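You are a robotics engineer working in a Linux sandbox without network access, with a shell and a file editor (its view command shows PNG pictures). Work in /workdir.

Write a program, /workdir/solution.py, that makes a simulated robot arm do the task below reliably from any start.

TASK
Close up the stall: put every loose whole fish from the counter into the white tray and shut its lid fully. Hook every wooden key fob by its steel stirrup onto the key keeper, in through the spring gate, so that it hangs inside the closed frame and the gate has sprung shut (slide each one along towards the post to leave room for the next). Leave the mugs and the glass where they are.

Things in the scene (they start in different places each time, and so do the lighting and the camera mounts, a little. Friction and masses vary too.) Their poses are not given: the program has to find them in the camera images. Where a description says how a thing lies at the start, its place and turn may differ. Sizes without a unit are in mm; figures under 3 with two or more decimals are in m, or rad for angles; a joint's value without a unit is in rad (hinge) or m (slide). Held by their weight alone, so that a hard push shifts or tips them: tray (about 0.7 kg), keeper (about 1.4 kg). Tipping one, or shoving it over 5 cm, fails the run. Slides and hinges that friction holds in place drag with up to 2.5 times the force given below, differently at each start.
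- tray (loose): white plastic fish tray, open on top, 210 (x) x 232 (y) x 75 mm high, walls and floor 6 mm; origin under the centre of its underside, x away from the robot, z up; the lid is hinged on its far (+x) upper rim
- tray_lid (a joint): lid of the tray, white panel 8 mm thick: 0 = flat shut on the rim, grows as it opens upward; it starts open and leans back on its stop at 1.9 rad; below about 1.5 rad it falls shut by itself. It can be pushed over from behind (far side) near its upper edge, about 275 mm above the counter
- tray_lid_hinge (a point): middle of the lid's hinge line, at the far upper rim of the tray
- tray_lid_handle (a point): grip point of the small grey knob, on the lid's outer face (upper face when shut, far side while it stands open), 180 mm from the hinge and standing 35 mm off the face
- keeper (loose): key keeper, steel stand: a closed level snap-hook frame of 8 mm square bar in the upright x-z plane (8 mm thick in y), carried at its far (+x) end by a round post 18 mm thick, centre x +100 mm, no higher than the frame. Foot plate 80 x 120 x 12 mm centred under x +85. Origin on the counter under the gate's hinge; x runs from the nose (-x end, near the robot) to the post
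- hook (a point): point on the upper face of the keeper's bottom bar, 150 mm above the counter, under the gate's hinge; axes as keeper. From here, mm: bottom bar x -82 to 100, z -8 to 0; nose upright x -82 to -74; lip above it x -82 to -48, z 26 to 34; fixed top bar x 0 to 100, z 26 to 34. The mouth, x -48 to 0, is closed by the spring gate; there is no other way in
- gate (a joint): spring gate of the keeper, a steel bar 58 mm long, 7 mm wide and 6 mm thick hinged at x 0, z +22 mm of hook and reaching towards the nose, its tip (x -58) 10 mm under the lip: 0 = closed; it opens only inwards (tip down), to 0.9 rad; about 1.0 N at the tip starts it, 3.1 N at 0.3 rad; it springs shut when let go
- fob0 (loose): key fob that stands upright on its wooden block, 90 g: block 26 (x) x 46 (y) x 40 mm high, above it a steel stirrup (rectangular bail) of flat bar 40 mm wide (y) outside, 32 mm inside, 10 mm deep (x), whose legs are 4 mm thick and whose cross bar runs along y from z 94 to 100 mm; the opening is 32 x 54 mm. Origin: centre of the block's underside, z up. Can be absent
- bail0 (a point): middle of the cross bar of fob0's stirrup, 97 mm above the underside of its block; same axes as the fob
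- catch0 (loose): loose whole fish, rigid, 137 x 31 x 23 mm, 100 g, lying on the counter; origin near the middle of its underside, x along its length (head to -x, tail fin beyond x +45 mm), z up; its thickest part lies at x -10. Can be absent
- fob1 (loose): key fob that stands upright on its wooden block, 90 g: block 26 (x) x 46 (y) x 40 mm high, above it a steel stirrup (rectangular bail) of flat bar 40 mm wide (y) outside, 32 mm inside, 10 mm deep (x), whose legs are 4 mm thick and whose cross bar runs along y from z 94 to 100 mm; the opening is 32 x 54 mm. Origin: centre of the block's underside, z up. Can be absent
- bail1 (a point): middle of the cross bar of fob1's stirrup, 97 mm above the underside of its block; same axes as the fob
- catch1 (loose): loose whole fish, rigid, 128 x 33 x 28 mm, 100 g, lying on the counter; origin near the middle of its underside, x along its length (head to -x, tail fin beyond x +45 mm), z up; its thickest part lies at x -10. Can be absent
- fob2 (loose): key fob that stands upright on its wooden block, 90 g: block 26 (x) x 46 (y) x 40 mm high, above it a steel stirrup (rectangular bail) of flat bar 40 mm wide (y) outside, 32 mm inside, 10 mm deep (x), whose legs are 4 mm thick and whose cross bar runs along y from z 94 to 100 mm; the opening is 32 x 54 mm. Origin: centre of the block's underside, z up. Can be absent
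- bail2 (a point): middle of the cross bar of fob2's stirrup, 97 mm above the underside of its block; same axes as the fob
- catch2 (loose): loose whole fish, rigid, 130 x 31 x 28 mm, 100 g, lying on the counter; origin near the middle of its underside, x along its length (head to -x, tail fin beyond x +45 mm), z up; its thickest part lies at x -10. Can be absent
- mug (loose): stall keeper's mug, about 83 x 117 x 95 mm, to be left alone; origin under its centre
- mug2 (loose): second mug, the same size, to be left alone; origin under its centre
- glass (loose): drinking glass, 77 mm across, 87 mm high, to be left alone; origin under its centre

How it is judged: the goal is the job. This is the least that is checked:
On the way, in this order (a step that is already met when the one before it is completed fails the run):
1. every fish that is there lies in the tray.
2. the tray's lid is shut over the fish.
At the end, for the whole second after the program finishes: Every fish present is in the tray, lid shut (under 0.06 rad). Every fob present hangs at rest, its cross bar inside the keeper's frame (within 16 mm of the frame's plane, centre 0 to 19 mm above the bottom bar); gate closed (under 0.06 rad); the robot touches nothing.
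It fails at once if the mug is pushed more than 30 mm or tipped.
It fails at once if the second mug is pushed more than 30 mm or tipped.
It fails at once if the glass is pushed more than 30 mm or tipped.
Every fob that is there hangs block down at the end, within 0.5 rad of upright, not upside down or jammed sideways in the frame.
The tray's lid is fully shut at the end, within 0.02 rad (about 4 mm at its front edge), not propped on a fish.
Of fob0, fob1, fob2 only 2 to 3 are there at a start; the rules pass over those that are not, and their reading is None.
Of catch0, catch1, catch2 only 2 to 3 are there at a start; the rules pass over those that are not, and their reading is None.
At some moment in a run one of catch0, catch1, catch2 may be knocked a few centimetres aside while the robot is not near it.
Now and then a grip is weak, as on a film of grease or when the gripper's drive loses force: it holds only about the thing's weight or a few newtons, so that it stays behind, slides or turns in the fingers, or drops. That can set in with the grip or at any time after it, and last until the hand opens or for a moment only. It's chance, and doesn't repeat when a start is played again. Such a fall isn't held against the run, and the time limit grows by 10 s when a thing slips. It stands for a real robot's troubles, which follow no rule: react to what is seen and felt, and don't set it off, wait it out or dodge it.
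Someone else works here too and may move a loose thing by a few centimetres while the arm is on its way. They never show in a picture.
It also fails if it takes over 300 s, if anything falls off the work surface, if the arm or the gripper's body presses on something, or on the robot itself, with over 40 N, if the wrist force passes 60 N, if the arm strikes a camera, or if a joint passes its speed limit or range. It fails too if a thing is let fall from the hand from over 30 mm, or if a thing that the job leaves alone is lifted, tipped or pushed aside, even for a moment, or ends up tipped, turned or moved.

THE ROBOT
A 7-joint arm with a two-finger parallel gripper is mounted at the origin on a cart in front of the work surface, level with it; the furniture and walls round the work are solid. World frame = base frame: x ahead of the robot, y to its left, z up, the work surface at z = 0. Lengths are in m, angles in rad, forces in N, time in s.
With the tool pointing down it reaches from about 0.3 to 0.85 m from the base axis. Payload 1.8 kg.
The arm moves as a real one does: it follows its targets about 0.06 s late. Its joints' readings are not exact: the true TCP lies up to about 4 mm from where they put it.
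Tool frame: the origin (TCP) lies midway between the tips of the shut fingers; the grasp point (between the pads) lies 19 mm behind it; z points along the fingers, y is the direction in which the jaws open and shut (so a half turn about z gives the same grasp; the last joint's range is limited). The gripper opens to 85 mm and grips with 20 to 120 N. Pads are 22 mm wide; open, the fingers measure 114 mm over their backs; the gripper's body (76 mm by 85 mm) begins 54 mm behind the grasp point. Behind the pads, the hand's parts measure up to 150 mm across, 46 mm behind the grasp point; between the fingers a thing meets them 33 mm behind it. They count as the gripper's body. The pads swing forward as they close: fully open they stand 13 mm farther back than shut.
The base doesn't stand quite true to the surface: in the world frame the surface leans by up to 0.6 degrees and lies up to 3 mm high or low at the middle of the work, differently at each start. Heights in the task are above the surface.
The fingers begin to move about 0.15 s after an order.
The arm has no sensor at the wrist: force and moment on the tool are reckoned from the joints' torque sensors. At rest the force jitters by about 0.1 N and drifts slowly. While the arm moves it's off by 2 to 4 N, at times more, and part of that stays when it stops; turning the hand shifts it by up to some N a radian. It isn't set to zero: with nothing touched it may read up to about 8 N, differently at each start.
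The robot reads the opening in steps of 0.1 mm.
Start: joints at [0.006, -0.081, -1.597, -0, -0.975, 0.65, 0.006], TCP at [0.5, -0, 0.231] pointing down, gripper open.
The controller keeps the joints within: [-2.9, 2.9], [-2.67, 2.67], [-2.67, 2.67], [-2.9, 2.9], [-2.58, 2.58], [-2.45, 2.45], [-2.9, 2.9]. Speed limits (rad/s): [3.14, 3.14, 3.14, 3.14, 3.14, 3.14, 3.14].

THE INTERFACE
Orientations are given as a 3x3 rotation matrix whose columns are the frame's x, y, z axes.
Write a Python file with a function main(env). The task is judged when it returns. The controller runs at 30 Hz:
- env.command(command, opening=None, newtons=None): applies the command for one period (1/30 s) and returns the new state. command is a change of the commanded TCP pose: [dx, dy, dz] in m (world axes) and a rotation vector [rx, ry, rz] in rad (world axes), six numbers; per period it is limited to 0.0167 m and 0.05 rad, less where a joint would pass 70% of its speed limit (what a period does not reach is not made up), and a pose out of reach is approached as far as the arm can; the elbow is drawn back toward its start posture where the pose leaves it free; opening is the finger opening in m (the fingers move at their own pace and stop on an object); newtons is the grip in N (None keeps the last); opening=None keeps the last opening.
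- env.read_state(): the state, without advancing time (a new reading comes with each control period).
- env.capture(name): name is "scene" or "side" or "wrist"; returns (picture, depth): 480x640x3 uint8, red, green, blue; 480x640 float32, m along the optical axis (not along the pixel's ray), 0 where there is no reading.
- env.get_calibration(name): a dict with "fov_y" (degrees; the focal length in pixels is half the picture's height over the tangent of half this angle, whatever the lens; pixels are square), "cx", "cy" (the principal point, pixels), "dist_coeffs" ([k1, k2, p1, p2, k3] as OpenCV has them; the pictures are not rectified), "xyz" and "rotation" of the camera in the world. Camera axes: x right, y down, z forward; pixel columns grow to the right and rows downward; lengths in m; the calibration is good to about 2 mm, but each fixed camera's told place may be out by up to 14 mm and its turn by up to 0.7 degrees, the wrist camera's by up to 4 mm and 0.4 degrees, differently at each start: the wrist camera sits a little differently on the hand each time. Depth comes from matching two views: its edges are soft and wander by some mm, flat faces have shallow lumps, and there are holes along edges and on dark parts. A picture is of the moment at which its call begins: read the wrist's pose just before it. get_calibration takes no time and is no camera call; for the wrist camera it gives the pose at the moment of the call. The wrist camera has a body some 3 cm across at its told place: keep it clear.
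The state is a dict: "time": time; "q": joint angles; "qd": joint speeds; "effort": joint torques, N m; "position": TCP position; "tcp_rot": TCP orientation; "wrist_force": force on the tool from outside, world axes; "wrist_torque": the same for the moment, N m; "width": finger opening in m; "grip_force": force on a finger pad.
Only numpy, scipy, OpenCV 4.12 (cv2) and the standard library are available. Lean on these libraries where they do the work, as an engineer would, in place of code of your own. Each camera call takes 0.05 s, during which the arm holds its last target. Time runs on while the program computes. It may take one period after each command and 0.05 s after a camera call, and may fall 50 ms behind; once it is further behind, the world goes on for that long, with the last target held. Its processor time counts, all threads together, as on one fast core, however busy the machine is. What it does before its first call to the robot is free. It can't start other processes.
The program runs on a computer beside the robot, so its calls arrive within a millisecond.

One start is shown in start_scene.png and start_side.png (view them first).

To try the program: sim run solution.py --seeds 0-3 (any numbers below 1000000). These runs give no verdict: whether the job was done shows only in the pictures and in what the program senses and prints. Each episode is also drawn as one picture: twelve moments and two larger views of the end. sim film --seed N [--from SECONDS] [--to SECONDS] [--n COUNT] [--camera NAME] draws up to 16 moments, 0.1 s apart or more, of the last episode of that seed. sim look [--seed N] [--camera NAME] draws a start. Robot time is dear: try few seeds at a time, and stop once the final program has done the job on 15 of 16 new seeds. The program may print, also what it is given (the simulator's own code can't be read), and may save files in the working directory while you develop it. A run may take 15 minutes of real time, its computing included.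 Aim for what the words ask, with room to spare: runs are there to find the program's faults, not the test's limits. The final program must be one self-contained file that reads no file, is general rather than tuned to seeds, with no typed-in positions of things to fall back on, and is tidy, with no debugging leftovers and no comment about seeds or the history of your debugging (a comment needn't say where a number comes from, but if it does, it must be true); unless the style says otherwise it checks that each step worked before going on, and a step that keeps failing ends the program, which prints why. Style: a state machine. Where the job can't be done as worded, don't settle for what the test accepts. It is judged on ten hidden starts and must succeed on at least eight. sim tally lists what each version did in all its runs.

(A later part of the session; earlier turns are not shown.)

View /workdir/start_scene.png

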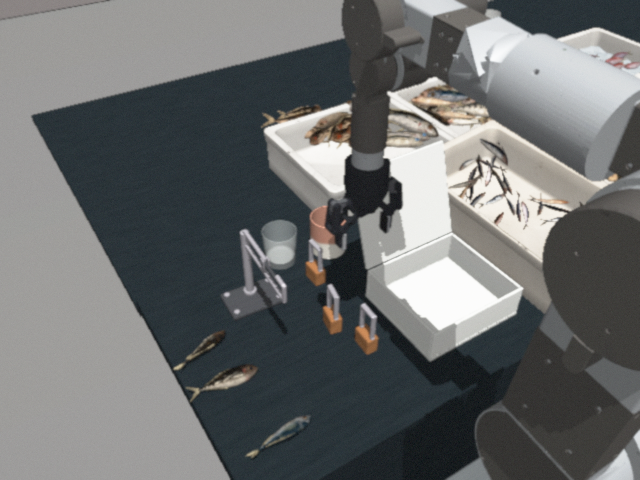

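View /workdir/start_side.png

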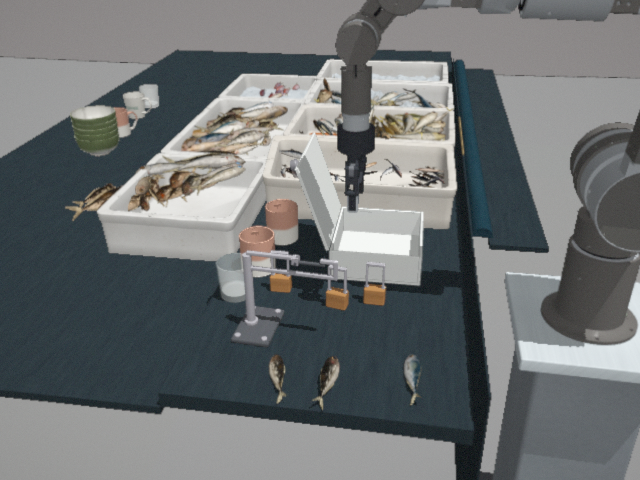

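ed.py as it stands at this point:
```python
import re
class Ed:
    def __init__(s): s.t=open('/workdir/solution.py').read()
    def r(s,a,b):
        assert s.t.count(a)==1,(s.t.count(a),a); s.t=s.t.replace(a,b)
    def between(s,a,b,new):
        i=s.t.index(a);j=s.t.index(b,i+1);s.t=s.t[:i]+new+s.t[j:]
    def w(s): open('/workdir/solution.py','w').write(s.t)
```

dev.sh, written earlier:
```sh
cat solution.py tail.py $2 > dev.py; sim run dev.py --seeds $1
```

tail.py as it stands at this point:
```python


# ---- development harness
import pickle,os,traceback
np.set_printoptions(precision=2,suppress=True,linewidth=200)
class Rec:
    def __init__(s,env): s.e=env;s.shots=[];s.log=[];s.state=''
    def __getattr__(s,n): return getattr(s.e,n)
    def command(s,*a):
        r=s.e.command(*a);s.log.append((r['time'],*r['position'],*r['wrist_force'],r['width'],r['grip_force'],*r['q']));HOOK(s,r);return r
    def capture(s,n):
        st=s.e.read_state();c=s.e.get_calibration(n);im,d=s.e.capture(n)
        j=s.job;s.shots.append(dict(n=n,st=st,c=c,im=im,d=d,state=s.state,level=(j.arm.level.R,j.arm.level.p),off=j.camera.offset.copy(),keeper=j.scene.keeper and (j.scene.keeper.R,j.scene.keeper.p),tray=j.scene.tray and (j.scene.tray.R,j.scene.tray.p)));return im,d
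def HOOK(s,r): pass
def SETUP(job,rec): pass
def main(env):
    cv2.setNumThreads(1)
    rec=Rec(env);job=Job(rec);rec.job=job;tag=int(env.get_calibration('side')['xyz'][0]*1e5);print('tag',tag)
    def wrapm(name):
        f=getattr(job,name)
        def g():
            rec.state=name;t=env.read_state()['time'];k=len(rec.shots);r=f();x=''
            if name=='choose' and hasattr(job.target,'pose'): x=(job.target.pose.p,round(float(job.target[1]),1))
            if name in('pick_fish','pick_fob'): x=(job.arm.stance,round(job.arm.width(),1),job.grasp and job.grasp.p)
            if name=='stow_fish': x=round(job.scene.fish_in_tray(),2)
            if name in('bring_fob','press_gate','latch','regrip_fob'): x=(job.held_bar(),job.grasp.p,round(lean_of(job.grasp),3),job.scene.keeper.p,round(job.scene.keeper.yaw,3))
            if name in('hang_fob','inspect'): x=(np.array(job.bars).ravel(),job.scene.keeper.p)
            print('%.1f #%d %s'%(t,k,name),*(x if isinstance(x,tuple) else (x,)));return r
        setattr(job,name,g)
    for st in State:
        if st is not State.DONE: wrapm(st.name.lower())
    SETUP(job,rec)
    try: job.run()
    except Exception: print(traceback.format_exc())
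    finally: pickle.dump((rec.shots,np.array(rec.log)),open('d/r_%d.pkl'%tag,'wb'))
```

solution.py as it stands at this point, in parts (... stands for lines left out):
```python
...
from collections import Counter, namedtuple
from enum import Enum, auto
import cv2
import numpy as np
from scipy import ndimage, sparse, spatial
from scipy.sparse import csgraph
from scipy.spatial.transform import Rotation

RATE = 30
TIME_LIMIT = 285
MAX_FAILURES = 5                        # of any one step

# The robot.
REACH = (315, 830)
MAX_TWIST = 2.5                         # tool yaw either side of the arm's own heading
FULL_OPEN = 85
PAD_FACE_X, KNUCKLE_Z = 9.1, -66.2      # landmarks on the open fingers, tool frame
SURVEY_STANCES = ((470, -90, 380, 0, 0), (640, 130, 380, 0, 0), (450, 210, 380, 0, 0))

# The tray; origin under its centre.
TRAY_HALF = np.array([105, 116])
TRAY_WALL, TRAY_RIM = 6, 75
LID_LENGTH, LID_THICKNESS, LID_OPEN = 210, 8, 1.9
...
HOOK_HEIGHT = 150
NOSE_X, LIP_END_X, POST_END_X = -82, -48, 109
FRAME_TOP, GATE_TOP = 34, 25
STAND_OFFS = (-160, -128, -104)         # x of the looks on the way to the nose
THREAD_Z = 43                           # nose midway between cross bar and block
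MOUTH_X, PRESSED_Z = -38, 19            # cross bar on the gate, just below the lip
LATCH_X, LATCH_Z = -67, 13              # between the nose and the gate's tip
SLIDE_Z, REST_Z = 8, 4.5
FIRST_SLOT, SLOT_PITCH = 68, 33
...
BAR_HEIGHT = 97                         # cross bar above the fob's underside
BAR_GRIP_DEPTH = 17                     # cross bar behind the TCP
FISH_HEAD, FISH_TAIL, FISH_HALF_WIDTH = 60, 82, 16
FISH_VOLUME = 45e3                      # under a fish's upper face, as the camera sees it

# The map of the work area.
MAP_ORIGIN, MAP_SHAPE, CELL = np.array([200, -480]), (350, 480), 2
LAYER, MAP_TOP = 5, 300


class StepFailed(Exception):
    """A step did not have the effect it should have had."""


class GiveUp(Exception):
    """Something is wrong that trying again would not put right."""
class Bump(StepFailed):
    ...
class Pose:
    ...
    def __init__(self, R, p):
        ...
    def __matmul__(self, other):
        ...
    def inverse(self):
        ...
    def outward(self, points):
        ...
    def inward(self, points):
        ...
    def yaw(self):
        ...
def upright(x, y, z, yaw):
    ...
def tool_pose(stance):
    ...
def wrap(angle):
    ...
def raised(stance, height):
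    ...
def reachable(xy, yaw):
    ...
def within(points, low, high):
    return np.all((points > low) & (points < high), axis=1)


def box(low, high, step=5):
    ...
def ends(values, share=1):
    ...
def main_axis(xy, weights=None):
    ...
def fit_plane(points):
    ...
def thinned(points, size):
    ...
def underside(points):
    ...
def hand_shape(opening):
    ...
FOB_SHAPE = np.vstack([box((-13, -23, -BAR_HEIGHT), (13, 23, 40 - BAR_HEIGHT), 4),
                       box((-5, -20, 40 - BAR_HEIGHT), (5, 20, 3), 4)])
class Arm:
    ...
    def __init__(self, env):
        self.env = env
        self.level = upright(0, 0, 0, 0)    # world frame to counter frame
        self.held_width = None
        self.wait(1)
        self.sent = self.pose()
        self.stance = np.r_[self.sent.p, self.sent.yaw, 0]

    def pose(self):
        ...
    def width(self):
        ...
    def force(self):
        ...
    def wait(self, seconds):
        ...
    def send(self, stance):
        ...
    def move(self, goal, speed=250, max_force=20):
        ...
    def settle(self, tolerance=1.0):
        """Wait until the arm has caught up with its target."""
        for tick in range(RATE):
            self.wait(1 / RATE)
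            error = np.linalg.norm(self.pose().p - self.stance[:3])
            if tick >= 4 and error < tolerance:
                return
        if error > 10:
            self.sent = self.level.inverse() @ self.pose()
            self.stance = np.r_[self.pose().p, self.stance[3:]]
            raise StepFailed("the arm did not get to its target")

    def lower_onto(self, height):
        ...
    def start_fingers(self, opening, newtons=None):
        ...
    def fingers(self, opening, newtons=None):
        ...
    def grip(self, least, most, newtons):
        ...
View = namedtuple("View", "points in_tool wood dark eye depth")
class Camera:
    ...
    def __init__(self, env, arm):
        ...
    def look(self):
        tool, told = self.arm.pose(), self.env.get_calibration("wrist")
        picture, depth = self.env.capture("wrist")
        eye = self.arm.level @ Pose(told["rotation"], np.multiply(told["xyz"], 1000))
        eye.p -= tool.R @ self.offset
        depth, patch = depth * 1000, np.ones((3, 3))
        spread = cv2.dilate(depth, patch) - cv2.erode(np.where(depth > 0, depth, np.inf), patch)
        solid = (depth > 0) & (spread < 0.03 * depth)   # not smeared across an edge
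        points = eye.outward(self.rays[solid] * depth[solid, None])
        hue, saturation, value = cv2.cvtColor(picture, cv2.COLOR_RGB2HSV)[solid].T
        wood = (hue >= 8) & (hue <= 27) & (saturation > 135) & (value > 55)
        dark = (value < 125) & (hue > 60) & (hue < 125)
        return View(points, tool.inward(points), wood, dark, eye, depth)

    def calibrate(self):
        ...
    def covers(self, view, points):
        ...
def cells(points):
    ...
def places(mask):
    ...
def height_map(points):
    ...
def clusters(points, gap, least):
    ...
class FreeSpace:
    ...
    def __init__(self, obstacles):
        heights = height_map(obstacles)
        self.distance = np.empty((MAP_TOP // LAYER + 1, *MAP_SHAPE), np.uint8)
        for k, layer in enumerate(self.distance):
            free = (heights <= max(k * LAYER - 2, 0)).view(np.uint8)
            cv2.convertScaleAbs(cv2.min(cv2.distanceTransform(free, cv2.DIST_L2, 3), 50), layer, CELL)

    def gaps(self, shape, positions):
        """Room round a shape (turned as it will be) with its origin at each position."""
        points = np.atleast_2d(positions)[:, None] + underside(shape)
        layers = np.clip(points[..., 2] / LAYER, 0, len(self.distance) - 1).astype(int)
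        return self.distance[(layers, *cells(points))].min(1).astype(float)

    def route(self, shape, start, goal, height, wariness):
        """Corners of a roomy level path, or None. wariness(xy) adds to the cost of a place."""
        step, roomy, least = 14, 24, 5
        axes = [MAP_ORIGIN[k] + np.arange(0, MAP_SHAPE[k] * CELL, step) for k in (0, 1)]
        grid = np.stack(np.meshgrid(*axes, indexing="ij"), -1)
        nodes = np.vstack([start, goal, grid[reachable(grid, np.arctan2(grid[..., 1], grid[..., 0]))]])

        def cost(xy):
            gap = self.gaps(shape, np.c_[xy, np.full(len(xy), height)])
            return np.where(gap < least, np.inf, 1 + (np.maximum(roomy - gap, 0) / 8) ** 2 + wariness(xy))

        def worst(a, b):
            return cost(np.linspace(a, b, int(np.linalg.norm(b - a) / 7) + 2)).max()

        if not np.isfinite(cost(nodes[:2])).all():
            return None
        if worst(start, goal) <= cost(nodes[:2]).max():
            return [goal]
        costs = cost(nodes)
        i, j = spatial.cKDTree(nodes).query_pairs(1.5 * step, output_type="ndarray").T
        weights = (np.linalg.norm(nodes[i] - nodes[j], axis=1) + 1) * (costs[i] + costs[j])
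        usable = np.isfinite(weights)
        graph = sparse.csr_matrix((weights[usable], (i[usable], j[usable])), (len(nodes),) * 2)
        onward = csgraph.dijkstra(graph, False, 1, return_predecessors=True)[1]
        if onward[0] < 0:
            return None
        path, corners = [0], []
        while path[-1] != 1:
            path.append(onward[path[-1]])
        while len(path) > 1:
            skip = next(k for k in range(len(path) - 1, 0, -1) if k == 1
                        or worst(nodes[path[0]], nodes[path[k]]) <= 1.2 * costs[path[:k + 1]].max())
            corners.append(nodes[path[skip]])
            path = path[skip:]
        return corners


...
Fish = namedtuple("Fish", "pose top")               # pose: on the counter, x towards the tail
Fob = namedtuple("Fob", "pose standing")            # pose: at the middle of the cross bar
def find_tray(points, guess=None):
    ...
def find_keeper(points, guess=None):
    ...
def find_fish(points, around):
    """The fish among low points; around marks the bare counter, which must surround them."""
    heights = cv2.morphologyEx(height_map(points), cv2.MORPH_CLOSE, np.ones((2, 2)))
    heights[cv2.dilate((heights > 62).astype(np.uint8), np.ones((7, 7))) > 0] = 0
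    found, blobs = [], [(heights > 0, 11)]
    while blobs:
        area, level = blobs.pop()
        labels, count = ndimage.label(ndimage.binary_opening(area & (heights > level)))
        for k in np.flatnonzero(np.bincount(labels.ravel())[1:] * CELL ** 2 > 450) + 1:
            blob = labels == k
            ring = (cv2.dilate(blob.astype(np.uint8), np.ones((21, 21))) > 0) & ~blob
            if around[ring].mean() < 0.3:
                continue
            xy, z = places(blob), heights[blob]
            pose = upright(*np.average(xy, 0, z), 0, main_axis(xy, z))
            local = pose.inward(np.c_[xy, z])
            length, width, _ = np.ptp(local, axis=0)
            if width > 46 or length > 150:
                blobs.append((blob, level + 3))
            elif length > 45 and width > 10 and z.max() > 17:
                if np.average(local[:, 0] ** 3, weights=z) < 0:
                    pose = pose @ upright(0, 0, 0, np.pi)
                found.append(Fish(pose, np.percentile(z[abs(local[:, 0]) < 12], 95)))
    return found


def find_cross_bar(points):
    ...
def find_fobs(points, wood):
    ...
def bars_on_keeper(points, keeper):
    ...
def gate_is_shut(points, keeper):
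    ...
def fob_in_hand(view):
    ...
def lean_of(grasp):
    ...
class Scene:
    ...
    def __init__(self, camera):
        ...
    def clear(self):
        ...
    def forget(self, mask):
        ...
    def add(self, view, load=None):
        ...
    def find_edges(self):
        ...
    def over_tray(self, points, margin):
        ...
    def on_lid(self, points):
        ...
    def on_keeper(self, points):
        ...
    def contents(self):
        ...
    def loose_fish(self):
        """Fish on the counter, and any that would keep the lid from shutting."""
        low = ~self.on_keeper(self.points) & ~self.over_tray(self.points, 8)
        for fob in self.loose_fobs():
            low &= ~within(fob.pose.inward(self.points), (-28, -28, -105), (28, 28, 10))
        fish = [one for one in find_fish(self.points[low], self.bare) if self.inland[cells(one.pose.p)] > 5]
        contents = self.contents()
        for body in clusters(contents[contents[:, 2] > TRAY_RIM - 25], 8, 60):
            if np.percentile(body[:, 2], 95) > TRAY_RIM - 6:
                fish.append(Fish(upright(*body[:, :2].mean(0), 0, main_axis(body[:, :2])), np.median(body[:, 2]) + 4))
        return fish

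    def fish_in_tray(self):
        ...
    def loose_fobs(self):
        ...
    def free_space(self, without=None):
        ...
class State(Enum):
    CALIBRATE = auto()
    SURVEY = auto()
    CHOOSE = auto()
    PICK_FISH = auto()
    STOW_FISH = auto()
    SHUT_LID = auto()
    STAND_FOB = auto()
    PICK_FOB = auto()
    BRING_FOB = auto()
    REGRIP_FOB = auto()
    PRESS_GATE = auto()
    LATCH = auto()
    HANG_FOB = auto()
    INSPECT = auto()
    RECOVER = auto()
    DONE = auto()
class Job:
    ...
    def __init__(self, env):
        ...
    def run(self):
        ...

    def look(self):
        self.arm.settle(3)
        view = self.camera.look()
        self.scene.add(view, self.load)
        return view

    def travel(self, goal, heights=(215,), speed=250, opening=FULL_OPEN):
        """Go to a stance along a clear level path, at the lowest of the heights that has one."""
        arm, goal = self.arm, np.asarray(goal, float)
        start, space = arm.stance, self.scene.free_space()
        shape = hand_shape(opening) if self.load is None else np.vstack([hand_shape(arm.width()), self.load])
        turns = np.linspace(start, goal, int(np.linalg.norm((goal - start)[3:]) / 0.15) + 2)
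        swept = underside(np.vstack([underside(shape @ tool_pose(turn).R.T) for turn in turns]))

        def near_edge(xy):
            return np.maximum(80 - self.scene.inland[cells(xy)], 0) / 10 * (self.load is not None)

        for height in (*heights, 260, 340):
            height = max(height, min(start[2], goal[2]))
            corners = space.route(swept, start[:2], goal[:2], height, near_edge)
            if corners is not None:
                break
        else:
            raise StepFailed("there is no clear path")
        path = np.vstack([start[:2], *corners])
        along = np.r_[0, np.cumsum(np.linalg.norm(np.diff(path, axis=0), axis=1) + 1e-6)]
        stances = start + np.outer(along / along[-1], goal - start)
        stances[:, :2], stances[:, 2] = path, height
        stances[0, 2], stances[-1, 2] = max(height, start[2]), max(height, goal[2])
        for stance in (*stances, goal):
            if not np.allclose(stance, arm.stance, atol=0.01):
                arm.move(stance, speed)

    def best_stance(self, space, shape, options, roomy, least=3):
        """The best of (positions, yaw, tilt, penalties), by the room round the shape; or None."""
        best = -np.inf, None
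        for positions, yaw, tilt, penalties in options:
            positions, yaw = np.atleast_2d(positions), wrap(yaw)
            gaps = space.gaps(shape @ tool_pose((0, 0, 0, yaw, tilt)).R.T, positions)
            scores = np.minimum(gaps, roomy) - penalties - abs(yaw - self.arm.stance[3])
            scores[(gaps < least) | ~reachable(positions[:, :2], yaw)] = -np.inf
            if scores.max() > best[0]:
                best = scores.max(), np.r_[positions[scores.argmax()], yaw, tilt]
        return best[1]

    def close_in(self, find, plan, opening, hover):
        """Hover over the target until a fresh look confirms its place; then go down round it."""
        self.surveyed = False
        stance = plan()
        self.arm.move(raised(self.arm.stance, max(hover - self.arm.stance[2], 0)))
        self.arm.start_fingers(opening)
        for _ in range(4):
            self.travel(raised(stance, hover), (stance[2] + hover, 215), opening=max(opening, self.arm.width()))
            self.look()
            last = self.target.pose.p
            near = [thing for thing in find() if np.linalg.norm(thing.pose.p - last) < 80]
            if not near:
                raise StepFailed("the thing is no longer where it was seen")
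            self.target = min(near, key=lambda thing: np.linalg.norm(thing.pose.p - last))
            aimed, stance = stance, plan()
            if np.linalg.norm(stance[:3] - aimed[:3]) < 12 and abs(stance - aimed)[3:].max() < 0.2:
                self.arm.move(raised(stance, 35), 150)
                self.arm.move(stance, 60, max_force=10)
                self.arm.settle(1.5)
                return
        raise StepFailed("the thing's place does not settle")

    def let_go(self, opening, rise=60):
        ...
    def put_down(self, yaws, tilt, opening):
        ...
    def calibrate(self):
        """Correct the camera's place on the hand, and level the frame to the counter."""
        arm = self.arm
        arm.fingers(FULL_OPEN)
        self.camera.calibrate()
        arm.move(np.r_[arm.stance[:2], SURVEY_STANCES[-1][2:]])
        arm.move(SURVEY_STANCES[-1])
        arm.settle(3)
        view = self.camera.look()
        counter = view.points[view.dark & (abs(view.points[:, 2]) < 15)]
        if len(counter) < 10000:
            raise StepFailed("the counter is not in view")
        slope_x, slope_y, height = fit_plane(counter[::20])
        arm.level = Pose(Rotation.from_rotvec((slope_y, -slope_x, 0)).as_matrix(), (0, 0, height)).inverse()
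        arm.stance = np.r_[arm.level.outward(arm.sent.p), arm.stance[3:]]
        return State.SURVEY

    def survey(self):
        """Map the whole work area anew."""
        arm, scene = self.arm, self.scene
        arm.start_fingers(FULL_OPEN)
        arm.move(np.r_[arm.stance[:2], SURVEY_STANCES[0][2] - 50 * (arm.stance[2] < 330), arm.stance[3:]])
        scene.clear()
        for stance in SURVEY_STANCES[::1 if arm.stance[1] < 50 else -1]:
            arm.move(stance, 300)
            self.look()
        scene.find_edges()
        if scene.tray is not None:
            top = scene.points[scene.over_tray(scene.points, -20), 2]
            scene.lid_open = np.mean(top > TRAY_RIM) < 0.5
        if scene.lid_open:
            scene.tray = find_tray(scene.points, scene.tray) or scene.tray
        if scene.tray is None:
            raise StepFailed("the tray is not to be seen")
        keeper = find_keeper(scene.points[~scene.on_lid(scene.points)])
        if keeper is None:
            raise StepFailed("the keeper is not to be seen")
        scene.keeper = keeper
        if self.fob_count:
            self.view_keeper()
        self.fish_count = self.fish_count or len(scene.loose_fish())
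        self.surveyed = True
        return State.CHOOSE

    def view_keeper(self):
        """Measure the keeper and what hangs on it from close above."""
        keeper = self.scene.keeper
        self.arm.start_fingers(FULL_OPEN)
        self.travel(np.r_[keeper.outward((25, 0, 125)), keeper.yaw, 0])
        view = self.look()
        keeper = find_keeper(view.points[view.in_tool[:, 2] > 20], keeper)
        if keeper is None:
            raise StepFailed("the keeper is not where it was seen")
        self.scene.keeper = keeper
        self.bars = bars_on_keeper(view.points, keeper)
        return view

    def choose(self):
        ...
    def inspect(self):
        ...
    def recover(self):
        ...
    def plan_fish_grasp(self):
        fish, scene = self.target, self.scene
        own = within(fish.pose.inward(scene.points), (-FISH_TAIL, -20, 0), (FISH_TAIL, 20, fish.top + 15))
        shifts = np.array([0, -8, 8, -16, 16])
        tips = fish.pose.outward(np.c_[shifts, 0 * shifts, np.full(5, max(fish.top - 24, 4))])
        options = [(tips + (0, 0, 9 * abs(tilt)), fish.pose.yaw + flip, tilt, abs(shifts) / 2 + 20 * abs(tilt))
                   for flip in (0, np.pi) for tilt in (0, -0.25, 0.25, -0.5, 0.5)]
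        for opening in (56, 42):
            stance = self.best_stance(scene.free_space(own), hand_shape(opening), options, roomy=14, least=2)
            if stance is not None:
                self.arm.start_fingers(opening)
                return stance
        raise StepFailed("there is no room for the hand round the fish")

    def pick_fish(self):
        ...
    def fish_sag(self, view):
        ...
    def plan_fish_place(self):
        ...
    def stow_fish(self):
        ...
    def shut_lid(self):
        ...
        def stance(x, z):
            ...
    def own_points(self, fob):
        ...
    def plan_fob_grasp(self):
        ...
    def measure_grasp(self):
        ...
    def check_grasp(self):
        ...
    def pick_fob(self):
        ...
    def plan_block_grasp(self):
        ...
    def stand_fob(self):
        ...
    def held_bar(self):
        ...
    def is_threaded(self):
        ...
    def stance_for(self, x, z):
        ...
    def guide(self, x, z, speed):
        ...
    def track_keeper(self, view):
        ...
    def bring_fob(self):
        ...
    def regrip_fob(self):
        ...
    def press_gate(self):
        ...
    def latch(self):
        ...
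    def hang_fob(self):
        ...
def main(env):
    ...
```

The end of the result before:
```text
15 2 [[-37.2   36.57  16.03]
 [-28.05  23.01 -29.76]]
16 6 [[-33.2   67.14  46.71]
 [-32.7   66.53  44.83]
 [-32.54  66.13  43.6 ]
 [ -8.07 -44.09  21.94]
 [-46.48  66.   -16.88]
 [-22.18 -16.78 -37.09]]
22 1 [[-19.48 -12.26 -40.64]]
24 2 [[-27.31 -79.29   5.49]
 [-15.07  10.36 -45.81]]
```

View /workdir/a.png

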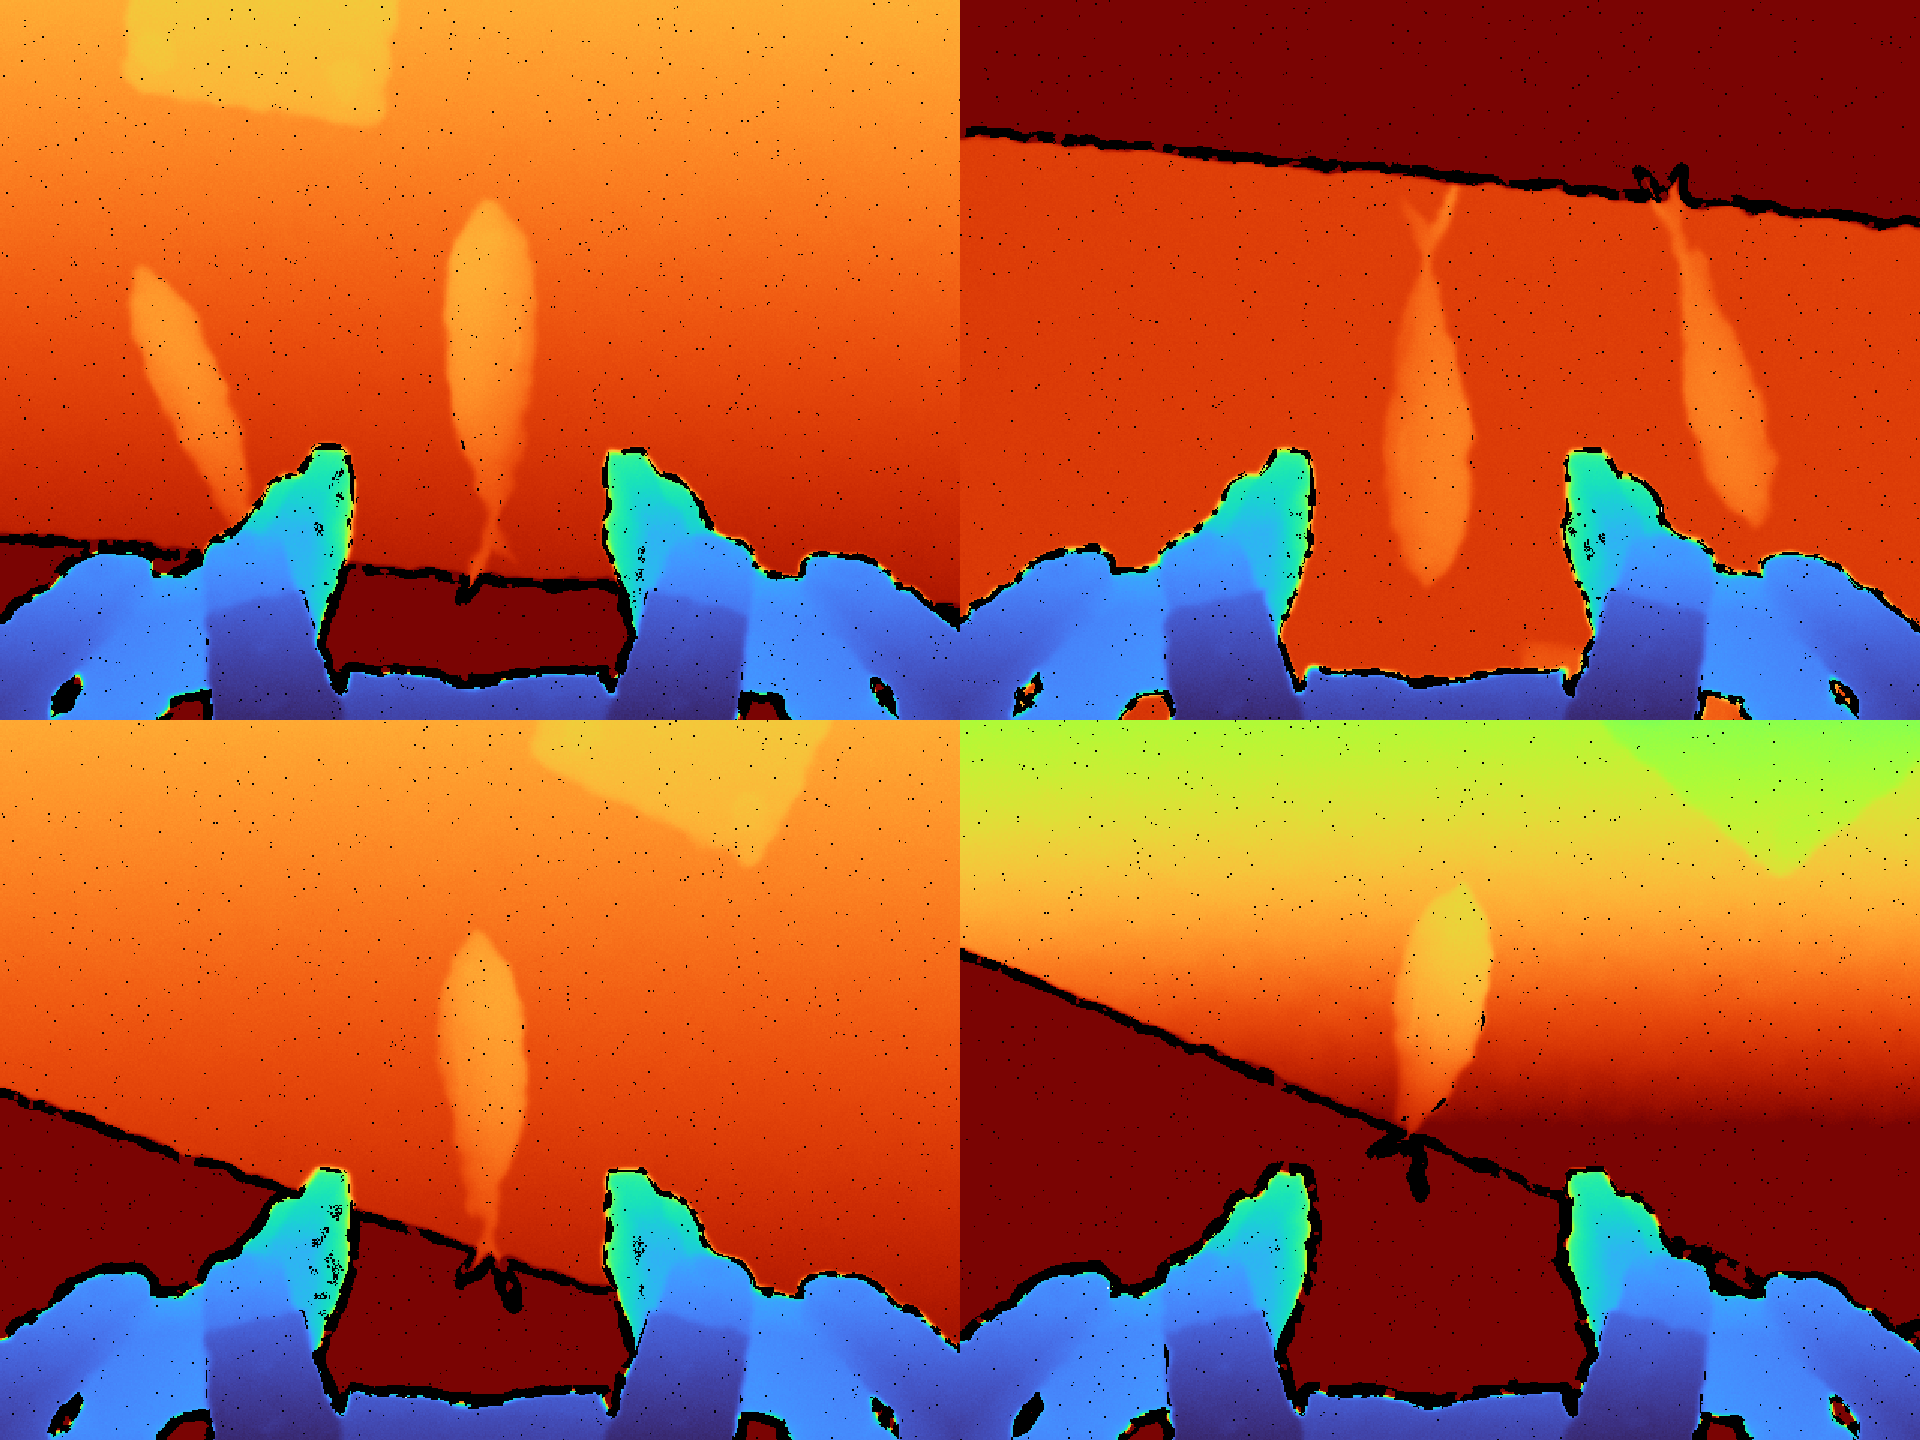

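```bash
cd /workdir; rm d/r_*; python3 - <<'E'
from ed import *
e=Ed()
e.r('''        self.wait(1)
        self.sent = self.pose()
        self.stance = np.r_[self.sent.p, self.sent.yaw, 0]
''','''        self.stance = np.array(START_STANCE, float)
        self.sent = tool_pose(self.stance)  # the commanded pose, world frame
''')
e.r('REACH = (315, 830)\n','START_STANCE = (500, 0, 231, 0, 0)\nREACH = (315, 830)\n')
e.r("        if error > 10:","        if error > 8:")
e.r('''        points = eye.outward(self.rays[solid]''','''        _, patches, sizes, _ = cv2.connectedComponentsWithStats(solid.view(np.uint8), connectivity=4)
        solid &= sizes[patches, cv2.CC_STAT_AREA] >= 25
        points = eye.outward(self.rays[solid]''')
e.r("return np.all((points > low) & (points < high), axis=1)","""return np.logical_and.reduce([(axis > a) & (axis < b) for axis, a, b in zip(points.T, low, high)])""")
e.r('''        heights = height_map(obstacles)
''','''        heights = height_map(obstacles)
        heights[0, 0] = np.inf              # so that no layer is without an obstacle
''')
e.r("cv2.convertScaleAbs(cv2.min(cv2.distanceTransform(free, cv2.DIST_L2, 3), 50), layer, CELL)","cv2.convertScaleAbs(cv2.distanceTransform(free, cv2.DIST_L2, 3), layer, CELL)")
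e.between("    def route(","        costs = cost(nodes)",'''    def route(self, shape, start, goal, height, waypoints, wariness):
        """Corners of a roomy level path, or None.

        The path may bend at the given grid of waypoints; wariness(xy) adds to a place's cost.
        """
        roomy, least = 24, 5
        nodes = np.vstack([start, goal, waypoints])

        def cost(xy):
            gap = self.gaps(shape, np.c_[xy, np.full(len(xy), height)])
            return np.where(gap < least, np.inf, 1 + (np.maximum(roomy - gap, 0) / 8) ** 2 + wariness(xy))

        def worst(a, b):
            return cost(np.linspace(a, b, int(np.linalg.norm(b - a) / 7) + 2)).max()

        if not np.isfinite(cost(nodes[:2])).all():
            return None
        if worst(start, goal) <= cost(nodes[:2]).max() + 0.5:
            return [goal]
        if not len(waypoints):
            return None
''')
e.r("query_pairs(1.5 * step,","query_pairs(1.5 * ROUTE_STEP,")
e.r("LAYER, MAP_TOP = 5, 300\n","LAYER, MAP_TOP = 5, 300\nROUTE_STEP = 14\n")
e.r("heights[cv2.dilate((heights > 62)","heights[cv2.dilate((heights > 53)")
e.r("elif length > 45 and width > 10","elif length > 45 and width > 14")
e.r("if self.inland[cells(one.pose.p)] > 5]","if self.inland[cells(one.pose.p)] > 15]")
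e.between("    def travel(","    def best_stance",'''    def travel(self, goal, heights=(215,), speed=280, opening=FULL_OPEN):
        """Go to a stance along a clear level path, at the lowest of the heights that has one.

        The empty hand goes straight. A load is taken round things rather than over them,
        and away from the counter's edge, so that little harm is done if it slips.
        """
        arm, scene, goal = self.arm, self.scene, np.asarray(goal, float)
        start, space, loaded = arm.stance, scene.free_space(), self.load is not None
        shape = np.vstack([hand_shape(arm.width()), self.load]) if loaded else hand_shape(opening)
        turns = np.linspace(start, goal, int(np.linalg.norm((goal - start)[3:]) / 0.15) + 2)
        swept = underside(np.vstack([underside(shape @ tool_pose(turn).R.T) for turn in turns]))
        grid = box(np.minimum(start, goal)[:2] - (150, 80), np.maximum(start, goal)[:2] + (30, 80), ROUTE_STEP)
        grid = grid[loaded & (scene.inland[cells(grid)] > 40) & (np.linalg.norm(grid, axis=1) > REACH[0])]

        def near_edge(xy):
            return loaded * np.maximum(80 - scene.inland[cells(xy)], 0) / 10

        for height in (*heights, 260, 310, 350):
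            height = max(height, min(start[2], goal[2]))
            corners = space.route(swept, start[:2], goal[:2], height, grid, near_edge)
            if corners is not None:
                break
        else:
            raise StepFailed("there is no clear path")
        path = np.vstack([start[:2], *corners])
        along = np.r_[0, np.cumsum(np.linalg.norm(np.diff(path, axis=0), axis=1) + 1e-6)]
        stances = start + np.outer(along / along[-1], goal - start)
        stances[:, :2], stances[:, 2] = path, height
        stances[0, 2] = max(height, start[2])
        if not loaded:
            stances[-1, 2] = max(height, goal[2])
        for stance in (*stances, goal):
            if not np.allclose(stance, arm.stance, atol=0.01):
                arm.move(stance, speed)

''')
e.r("penalties - abs(yaw - self.arm.stance[3])","penalties - abs((yaw, tilt) - self.arm.stance[3:]) @ (2, 10)")
e.r('''        self.arm.move(raised(self.arm.stance, max(hover - self.arm.stance[2], 0)))
''','')
e.r('''        for opening in (56, 42):
            stance = self.best_stance(scene.free_space(own), ''','''        space = scene.free_space(own)
        for opening in (56, 42):
            stance = self.best_stance(space, ''')
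e.r('''        arm.fingers(FULL_OPEN)
        self.camera.calibrate()
        arm.move(np.r_[arm.stance[:2], SURVEY_STANCES[-1][2:]])
        arm.move(SURVEY_STANCES[-1])
        arm.settle(3)
''','''        arm.start_fingers(FULL_OPEN)
        arm.move(np.r_[arm.stance[:2], SURVEY_STANCES[-1][2:]])
        arm.move(SURVEY_STANCES[-1])
        arm.settle(2)
        self.camera.calibrate()
''')
e.r("        arm.move(np.r_[arm.stance[:2], SURVEY_STANCES[0][2] - 50 * (arm.stance[2] < 330), arm.stance[3:]])\n","        arm.move(raised(arm.stance, max(MAP_TOP + 20 - arm.stance[2], 0)))\n")
e.w()
s=open('tail.py').read()
s=s.replace("import pickle,os,traceback","import pickle,os,traceback,time")
s=s.replace("st=s.e.read_state();c=s.e.get_calibration(n);im,d=s.e.capture(n)","st=s.e.read_state();c=s.e.get_calibration(n);t=time.time();im,d=s.e.capture(n);s.tc+=time.time()-t")
s=s.replace("s.state=''\n","s.state='';s.tc=0;s.t0=time.time()\n",1)
s=s.replace("    finally: pickle.dump((rec.shots,np.array(rec.log)),open('d/r_%d.pkl'%tag,'wb'))","""    finally:
        print('real',round(time.time()-rec.t0),'captures',len(rec.shots),round(rec.tc))
        np.save('d/l_%d.npy'%tag,np.array(rec.log))
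        for i in range(0,len(rec.shots),25): pickle.dump(rec.shots[i:i+25],open('d/r_%d_%03d.pkl'%(tag,i),'wb'))""")
open('tail.py','w').write(s)
E
cat >> off.py <<'E'
def load(tag): return sum((pickle.load(open(f,'rb')) for f in sorted(glob.glob('d/r_%d_*'%tag))),[])
E
OPENBLAS_NUM_THREADS=1 python3 off.py | grep -v '  k'; df -h . | tail -1; time sh dev.sh 1,3,4,5
```

```text
d/ex2_33440.pkl [ 2.59  0.41 -3.21]
104538 12.75803558825936 3.446776438137601 -8.08656437545473
t 0.23332881927490234 0.03095555305480957 0.09303998947143555 0.0891427993774414 109327
tray [ 503.12 -128.88    0.  ] 0.02000000000000035 keeper [533.32 171.47 148.32] 0.05441357133172684
 fish [426.19 284.07   0.  ] 1.7118086010393376 24.145992 42014.37
 fish [614.69 291.36   0.  ] 1.7430691445148385 23.799524 53229.96
 fob [478.55  95.65  95.47] -1.633651648224624 True
 fob [595.15  50.07  95.37] -1.6708828882715498 True
d/ex2_34827.pkl [ 1.97  1.41 -3.9 ]
113522 -4.415286582722703 1.54489987501967 5.7864220817752905
t 0.22244930267333984 0.03120708465576172 0.10620284080505371 0.09095454216003418 116619
tray [ 459.44 -168.09    0.  ] -0.0399999999999997 keeper [545.08 174.31 148.82] 0.03767813335134151
 fish [414.34 284.17   0.  ] 1.6264591180109635 22.915667 38722.543
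 fish [500.43 282.56   0.  ] 1.6812256292088545 23.821142 44328.78
 fish [613.4 291.7   0. ] 1.7835800482783073 23.124987 59721.32
 fob [461.43  50.49  95.65] -2.0560694608147676 True
 fob [531.27  12.96  96.07] -1.7111170410406316 True
d/ex2_36738.pkl [ 0.42 -2.44 -1.8 ]
99261 -5.743262279244195 -1.3291903059570835 4.49826471619014
t 0.22002792358398438 0.03125953674316406 0.09488368034362793 0.08631110191345215 111512
tray [ 495.38 -101.68    0.  ] 0.12000000000000043 keeper [524.08 186.15 148.76] 0.004594794682487168
 fish [420.72 287.3    0.  ] 1.447335268983721 24.781921 43956.484
 fish [497.86 293.     0.  ] 1.5105567947174907 23.25726 36238.074
 fob [458.1   97.23  96.17] -1.6845534139904987 True
 fob [615.48  61.42  95.18] -1.850009571384227 True
d/ex2_36740.pkl [ 5.25  1.18 -0.26]
94792 4.35360742995778 5.5747229101431754 1.071678530577164
t 0.20191407203674316 0.029888153076171875 0.09446358680725098 0.0883188247680664 112288
tray [487.69 -99.34   0.  ] -0.049999999999999704 keeper [567.15 137.91 147.45] -0.1477776258607447
 fish [547.61 242.79   0.  ] 1.7398943861603007 24.289179 46730.16
 fish [607.29 282.93   0.  ] 1.5575205317040728 24.121998 40831.586
 fob [420.95  90.32  95.13] -1.457552654581255 True
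 fob [547.82  97.89  95.7 ] -1.3390242852858172 True
/dev/vda        252G  2.1G   80G   3% /
seed 1: ran (109.74 s, 2.67 s of it while the program computed)
  peaks (forces smoothed over 0.04 s; joint_speed as a share of its limit): {'wrist_N': 4.63, 'joint_speed': 0.45}; upsets: ['catch1 knocked at 44.2 s']
  printed:
    tag 36738
    0.1 #0 calibrate 
    2.5 #3 survey 
    6.0 #6 choose [418.92 285.44   0.  ] 23.1
    6.0 #6 pick_fish [423.15 286.21  49.     1.45   0.  ] 27.3 None
    12.0 #8 stow_fish 1.13
    21.0 #10 choose [499.61 294.85   0.  ] 23.9
    21.0 #10 pick_fish [500.42 291.48  49.     1.49   0.  ] 25.5 None
    26.8 #12 stow_fish 2.15
    35.7 #14 choose [500.42 291.48   0.  ] 23.3
    35.7 #14 survey 
    41.6 #17 choose [500.42 291.48   0.  ] 23.3
    41.7 #17 shut_lid 
    48.1 #19 survey 
    52.3 #22 choose [458.48  94.73  96.19] 1.0
    53.5 #23 pick_fob [456.82  94.36 101.73   1.48   0.  ] 38.4 [  1.27   0.   -17.48]
    59.0 #25 bring_fob [-37.97   0.07  43.21] [  1.42   0.   -17.51] -0.0 [522.75 187.33 149.91] 0.026
    67.0 #28 press_gate [-37.46  -0.23  19.71] [  1.45   0.   -17.46] -0.013 [522.75 187.33 149.91] 0.026
    68.7 #30 latch [-67.28   0.04  13.14] [  1.37   0.   -17.44] 0.007 [522.75 187.33 149.91] 0.026
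    70.4 #31 hang_fob [67.33  3.35] [523.47 184.84 149.39]
    77.1 #33 choose [615.03  63.34  96.11] 1.0
    77.1 #33 pick_fob [613.75  60.5  101.2    1.32   0.  ] 38.4 [  0.88   0.   -17.78]
    82.1 #35 bring_fob [-37.94  -0.06  43.21] [  0.87   0.   -17.88] -0.007 [522.97 187.16 149.97] 0.026
    90.2 #38 press_gate [-37.83  -0.09  19.71] [  0.9    0.   -17.89] -0.013 [522.97 187.16 149.97] 0.026
    91.9 #40 latch [-66.97   0.02  13.09] [  1.12   0.   -17.81] 0.003 [522.97 187.16 149.97] 0.026
    93.5 #41 hang_fob [34.25  2.89 67.82  3.32] [523.2  184.76 149.32]
    99.6 #43 choose [613.75  60.5   96.2 ] 1.0
    99.6 #43 survey 
    105.9 #47 choose [613.75  60.5   96.2 ] 1.0
    105.9 #47 inspect [34.06  2.81 68.42  3.07] [522.8  185.28 149.37]
    Done: 2 fish under the shut lid, 2 fobs on the keeper.
    real 287 captures 48 44
seed 3: ran (109.74 s, 2.91 s of it while the program computed)
  peaks (forces smoothed over 0.04 s; joint_speed as a share of its limit): {'wrist_N': 4.43, 'joint_speed': 0.61}; upsets: ['catch0 was moved 25 mm at 7.6 s', 'catch2 knocked at 36.8 s']
  printed:
    tag 33440
    0.0 #0 calibrate 
    2.5 #3 survey 
    6.2 #6 choose [424.33 283.01   0.  ] 24.8
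    6.2 #6 pick_fish [418.75 291.41  49.    -1.41   0.  ] 27.0 None
    12.2 #8 stow_fish 1.11
    21.2 #10 choose [613.27 291.46   0.  ] 22.8
    21.2 #10 pick_fish [618.04 293.46  49.    -1.4    0.  ] 27.1 None
    27.1 #12 stow_fish 2.15
    37.7 #14 choose [618.04 293.46   0.  ] 22.8
    37.8 #14 survey 
    43.3 #17 choose [618.04 293.46   0.  ] 22.8
    43.4 #17 shut_lid 
    49.9 #19 survey 
    54.3 #22 choose [479.92  93.91  95.75] 1.0
    55.6 #23 pick_fob [478.55  93.24 101.06   1.46   0.  ] 38.4 [  0.26   0.   -17.48]
    60.8 #25 bring_fob [-37.99   0.12  43.21] [  0.25   0.   -12.78] 0.022 [532.38 171.07 149.14] 0.082
    68.1 #28 press_gate [-37.59   0.16  19.68] [  0.36   0.   -12.73] 0.018 [532.38 171.07 149.14] 0.082
    69.8 #30 latch [-67.12  -0.11  13.2 ] [  0.33   0.   -12.76] 0.021 [532.38 171.07 149.14] 0.082
    71.4 #31 hang_fob [67.35  3.02] [532.93 169.81 148.85]
    77.6 #33 choose [595.16  49.25  95.97] 1.0
    77.6 #33 pick_fob [593.72  46.82 100.99   1.64   0.  ] 38.4 [  0.46   0.   -17.43]
    83.0 #35 bring_fob [-37.92  -0.13  43.21] [  0.33   0.   -17.5 ] -0.002 [532.62 170.83 149.21] 0.079
    90.8 #38 press_gate [-37.67  -0.05  19.66] [  0.23   0.   -17.49] -0.006 [532.62 170.83 149.21] 0.079
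    92.5 #40 latch [-67.11   0.04  13.16] [  0.3    0.   -17.47] 0.002 [532.62 170.83 149.21] 0.079
    94.1 #41 hang_fob [33.67  3.33 67.61  3.31] [532.99 169.34 148.86]
    99.7 #43 choose [593.72  46.82  95.99] 1.0
    99.7 #43 survey 
    106.0 #47 choose [593.72  46.82  95.99] 1.0
    106.0 #47 inspect [33.7   3.42 67.63  3.24] [532.93 169.31 148.81]
    Done: 2 fish under the shut lid, 2 fobs on the keeper.
    real 281 captures 48 42
seed 4: ran (155.97 s, 4.42 s of it while the program computed)
  peaks (forces smoothed over 0.04 s; joint_speed as a share of its limit): {'wrist_N': 5.63, 'joint_speed': 0.43}
  printed:
    tag 35410
    0.1 #0 calibrate 
    2.5 #3 survey 
    5.9 #6 choose [400.96 283.07   0.  ] 22.3
    6.0 #6 pick_fish [406.8  294.75  49.     1.44   0.  ] 26.0 None
    11.9 #8 stow_fish 1.0
    21.0 #10 choose [517.96 291.65   0.  ] 25.9
    21.1 #10 pick_fish [518.31 287.38  49.     1.66   0.  ] 27.2 None
    26.8 #12 stow_fish 2.16
    37.2 #14 choose [599.52 285.95   0.  ] 24.6
    37.3 #14 pick_fish [600.82 282.75  49.     1.58   0.  ] 25.3 None
    43.0 #16 stow_fish 3.13
    54.2 #18 choose [600.82 282.75   0.  ] 24.5
    54.3 #18 survey 
    60.1 #21 choose [600.82 282.75   0.  ] 24.5
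    60.1 #21 shut_lid 
    66.5 #23 survey 
    70.7 #26 choose [663.52  82.89  95.64] 1.0
    71.8 #27 pick_fob [662.28  79.99 102.32   1.5    0.  ] 38.4 [  1.1    0.   -17.94]
    77.2 #29 bring_fob [-37.94  -0.05  43.21] [  1.02   0.   -18.01] -0.006 [492.89 165.99 151.4 ] -0.105
    85.9 #32 press_gate [-37.75  -0.09  19.49] [  1.09   0.   -17.99] -0.015 [492.89 165.99 151.4 ] -0.105
    87.6 #34 latch [-67.16  -0.02  13.17] [  1.09   0.   -17.99] -0.004 [492.89 165.99 151.4 ] -0.105
    89 s, HANG_FOB: the fob is not where it should be in the hand
    92.8 #36 recover 
    94.5 #36 survey 
    101.2 #40 choose [425.61  75.7   97.14] 1.0
    101.2 #40 pick_fob [425.86  77.76 102.93  -1.54   0.  ] 38.4 [ -0.09   0.   -17.49]
    106.4 #42 bring_fob [-37.91  -0.14  43.21] [ -0.12   0.   -17.58] 0.002 [492.8  166.11 151.35] -0.097
    114.2 #45 press_gate [-37.47  -0.14  19.72] [  0.04   0.   -17.52] 0.001 [492.8  166.11 151.35] -0.097
    115.8 #47 latch [-67.49   0.25  13.19] [ -0.14   0.   -17.57] 0.01 [492.8  166.11 151.35] -0.097
    117.5 #48 hang_fob [34.61  3.21 68.08  3.35] [492.45 162.84 150.36]
    123.5 #50 choose [519.44  57.15  96.58] 1.0
    123.5 #50 pick_fob [518.32  57.27 102.56  -1.66   0.  ] 38.2 [ -0.24   0.   -15.4 ]
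    129.0 #52 bring_fob [-37.93  -0.09  43.21] [ -0.21   0.   -15.37] -0.003 [492.71 165.81 151.43] -0.102
    136.8 #55 press_gate [-37.59  -0.03  19.67] [ -0.31   0.   -15.44] -0.003 [492.71 165.81 151.43] -0.102
    138.5 #57 latch [-67.21   0.1   13.1 ] [ -0.28   0.   -15.39] 0.006 [492.71 165.81 151.43] -0.102
    140.2 #58 hang_fob [ 3.63  3.28 33.8   3.34 67.96  3.41] [492.54 162.49 150.34]
    146.1 #60 choose [518.32  57.27  97.56] 1.0
    146.1 #60 survey 
    152.2 #64 choose [518.32  57.27  97.56] 1.0
    152.2 #64 inspect [ 3.35  3.2  33.92  3.39 67.67  3.33] [492.48 162.85 150.39]
    Done: 3 fish under the shut lid, 3 fobs on the keeper.
    real 472 captures 65 70
seed 5: ran (115.32 s, 2.71 s of it while the program computed)
  peaks (forces smoothed over 0.04 s; joint_speed as a share of its limit): {'wrist_N': 4.81, 'joint_speed': 0.61}; upsets: ['catch2 knocked at 61.9 s']
  printed:
    tag 36740
    0.1 #0 calibrate 
    2.5 #3 survey 
    6.1 #6 choose [546.15 237.86   0.  ] 23.1
    6.1 #6 pick_fish [550.01 246.49  51.25  -1.41  -0.25] 25.7 None
    12.2 #8 stow_fish 0.96
    22.4 #10 choose [607.54 281.55   0.  ] 21.3
    22.4 #10 pick_fish [609.71 282.94  49.    -1.6    0.  ] 26.7 None
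    28.1 #12 stow_fish 1.82
    37.9 #14 choose [609.71 282.94   0.  ] 21.3
    38.0 #14 survey 
    43.7 #17 choose [733.1   17.45   0.  ] 20.4
    44 s, PICK_FISH: there is no room for the hand round the fish
    43.8 #17 recover 
    44.9 #17 survey 
    48.8 #20 choose [733.1   17.45   0.  ] 20.4
    48.8 #20 shut_lid 
    54.7 #22 survey 
    58.9 #25 choose [549.06  95.95  94.3 ] 1.0
    60.2 #26 pick_fob [547.24  99.91  99.1    1.86  -0.35] 38.3 [  0.09   0.   -16.4 ]
    66.1 #28 bring_fob [-37.99   0.    43.19] [  0.31   0.   -16.45] -0.235 [566.12 140.76 147.47] -0.118
    74.0 #31 press_gate [-37.61   0.08  19.44] [  0.11   0.   -16.41] -0.226 [566.12 140.76 147.47] -0.118
    75.8 #33 latch [-67.09  -0.22  13.2 ] [  0.19   0.   -16.45] -0.238 [566.12 140.76 147.47] -0.118
    77.5 #34 hang_fob [66.82  3.38] [567.83 137.48 146.99]
    83.7 #36 choose [421.32  89.23  94.47] 1.0
    83.7 #36 pick_fob [419.31  90.01  99.4   -1.41   0.  ] 38.4 [ -0.37   0.   -16.84]
    89.0 #38 bring_fob [-37.92  -0.02  43.22] [ -0.47   0.   -16.88] -0.002 [566.27 139.81 147.08] -0.127
    95.9 #41 press_gate [-37.55  -0.04  19.75] [ -0.34   0.   -16.9 ] 0.003 [566.27 139.81 147.08] -0.127
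    97.5 #43 latch [-67.11  -0.08  13.13] [ -0.31   0.   -16.87] -0.001 [566.27 139.81 147.08] -0.127
    99.2 #44 hang_fob [32.76  3.   67.02  3.15] [567.55 137.58 147.03]
    105.1 #46 choose [419.31  90.01  94.4 ] 1.0
    105.1 #46 survey 
    111.5 #50 choose [419.31  90.01  94.4 ] 1.0
    111.5 #50 inspect [32.32  3.25 66.76  3.03] [567.85 137.49 147.  ]
    Done: 2 fish under the shut lid, 2 fobs on the keeper.
    real 301 captures 51 53
seed 1 drawn, picture: /workdir/pics/film_14_1.png
seed 3 drawn, picture: /workdir/pics/film_14_3.png
seed 4 drawn, picture: /workdir/pics/film_14_4.png
seed 5 drawn, picture: /workdir/pics/film_14_5.png
4 run

real	8m22.982s
user	0m0.043s
sys	0m0.013s
```

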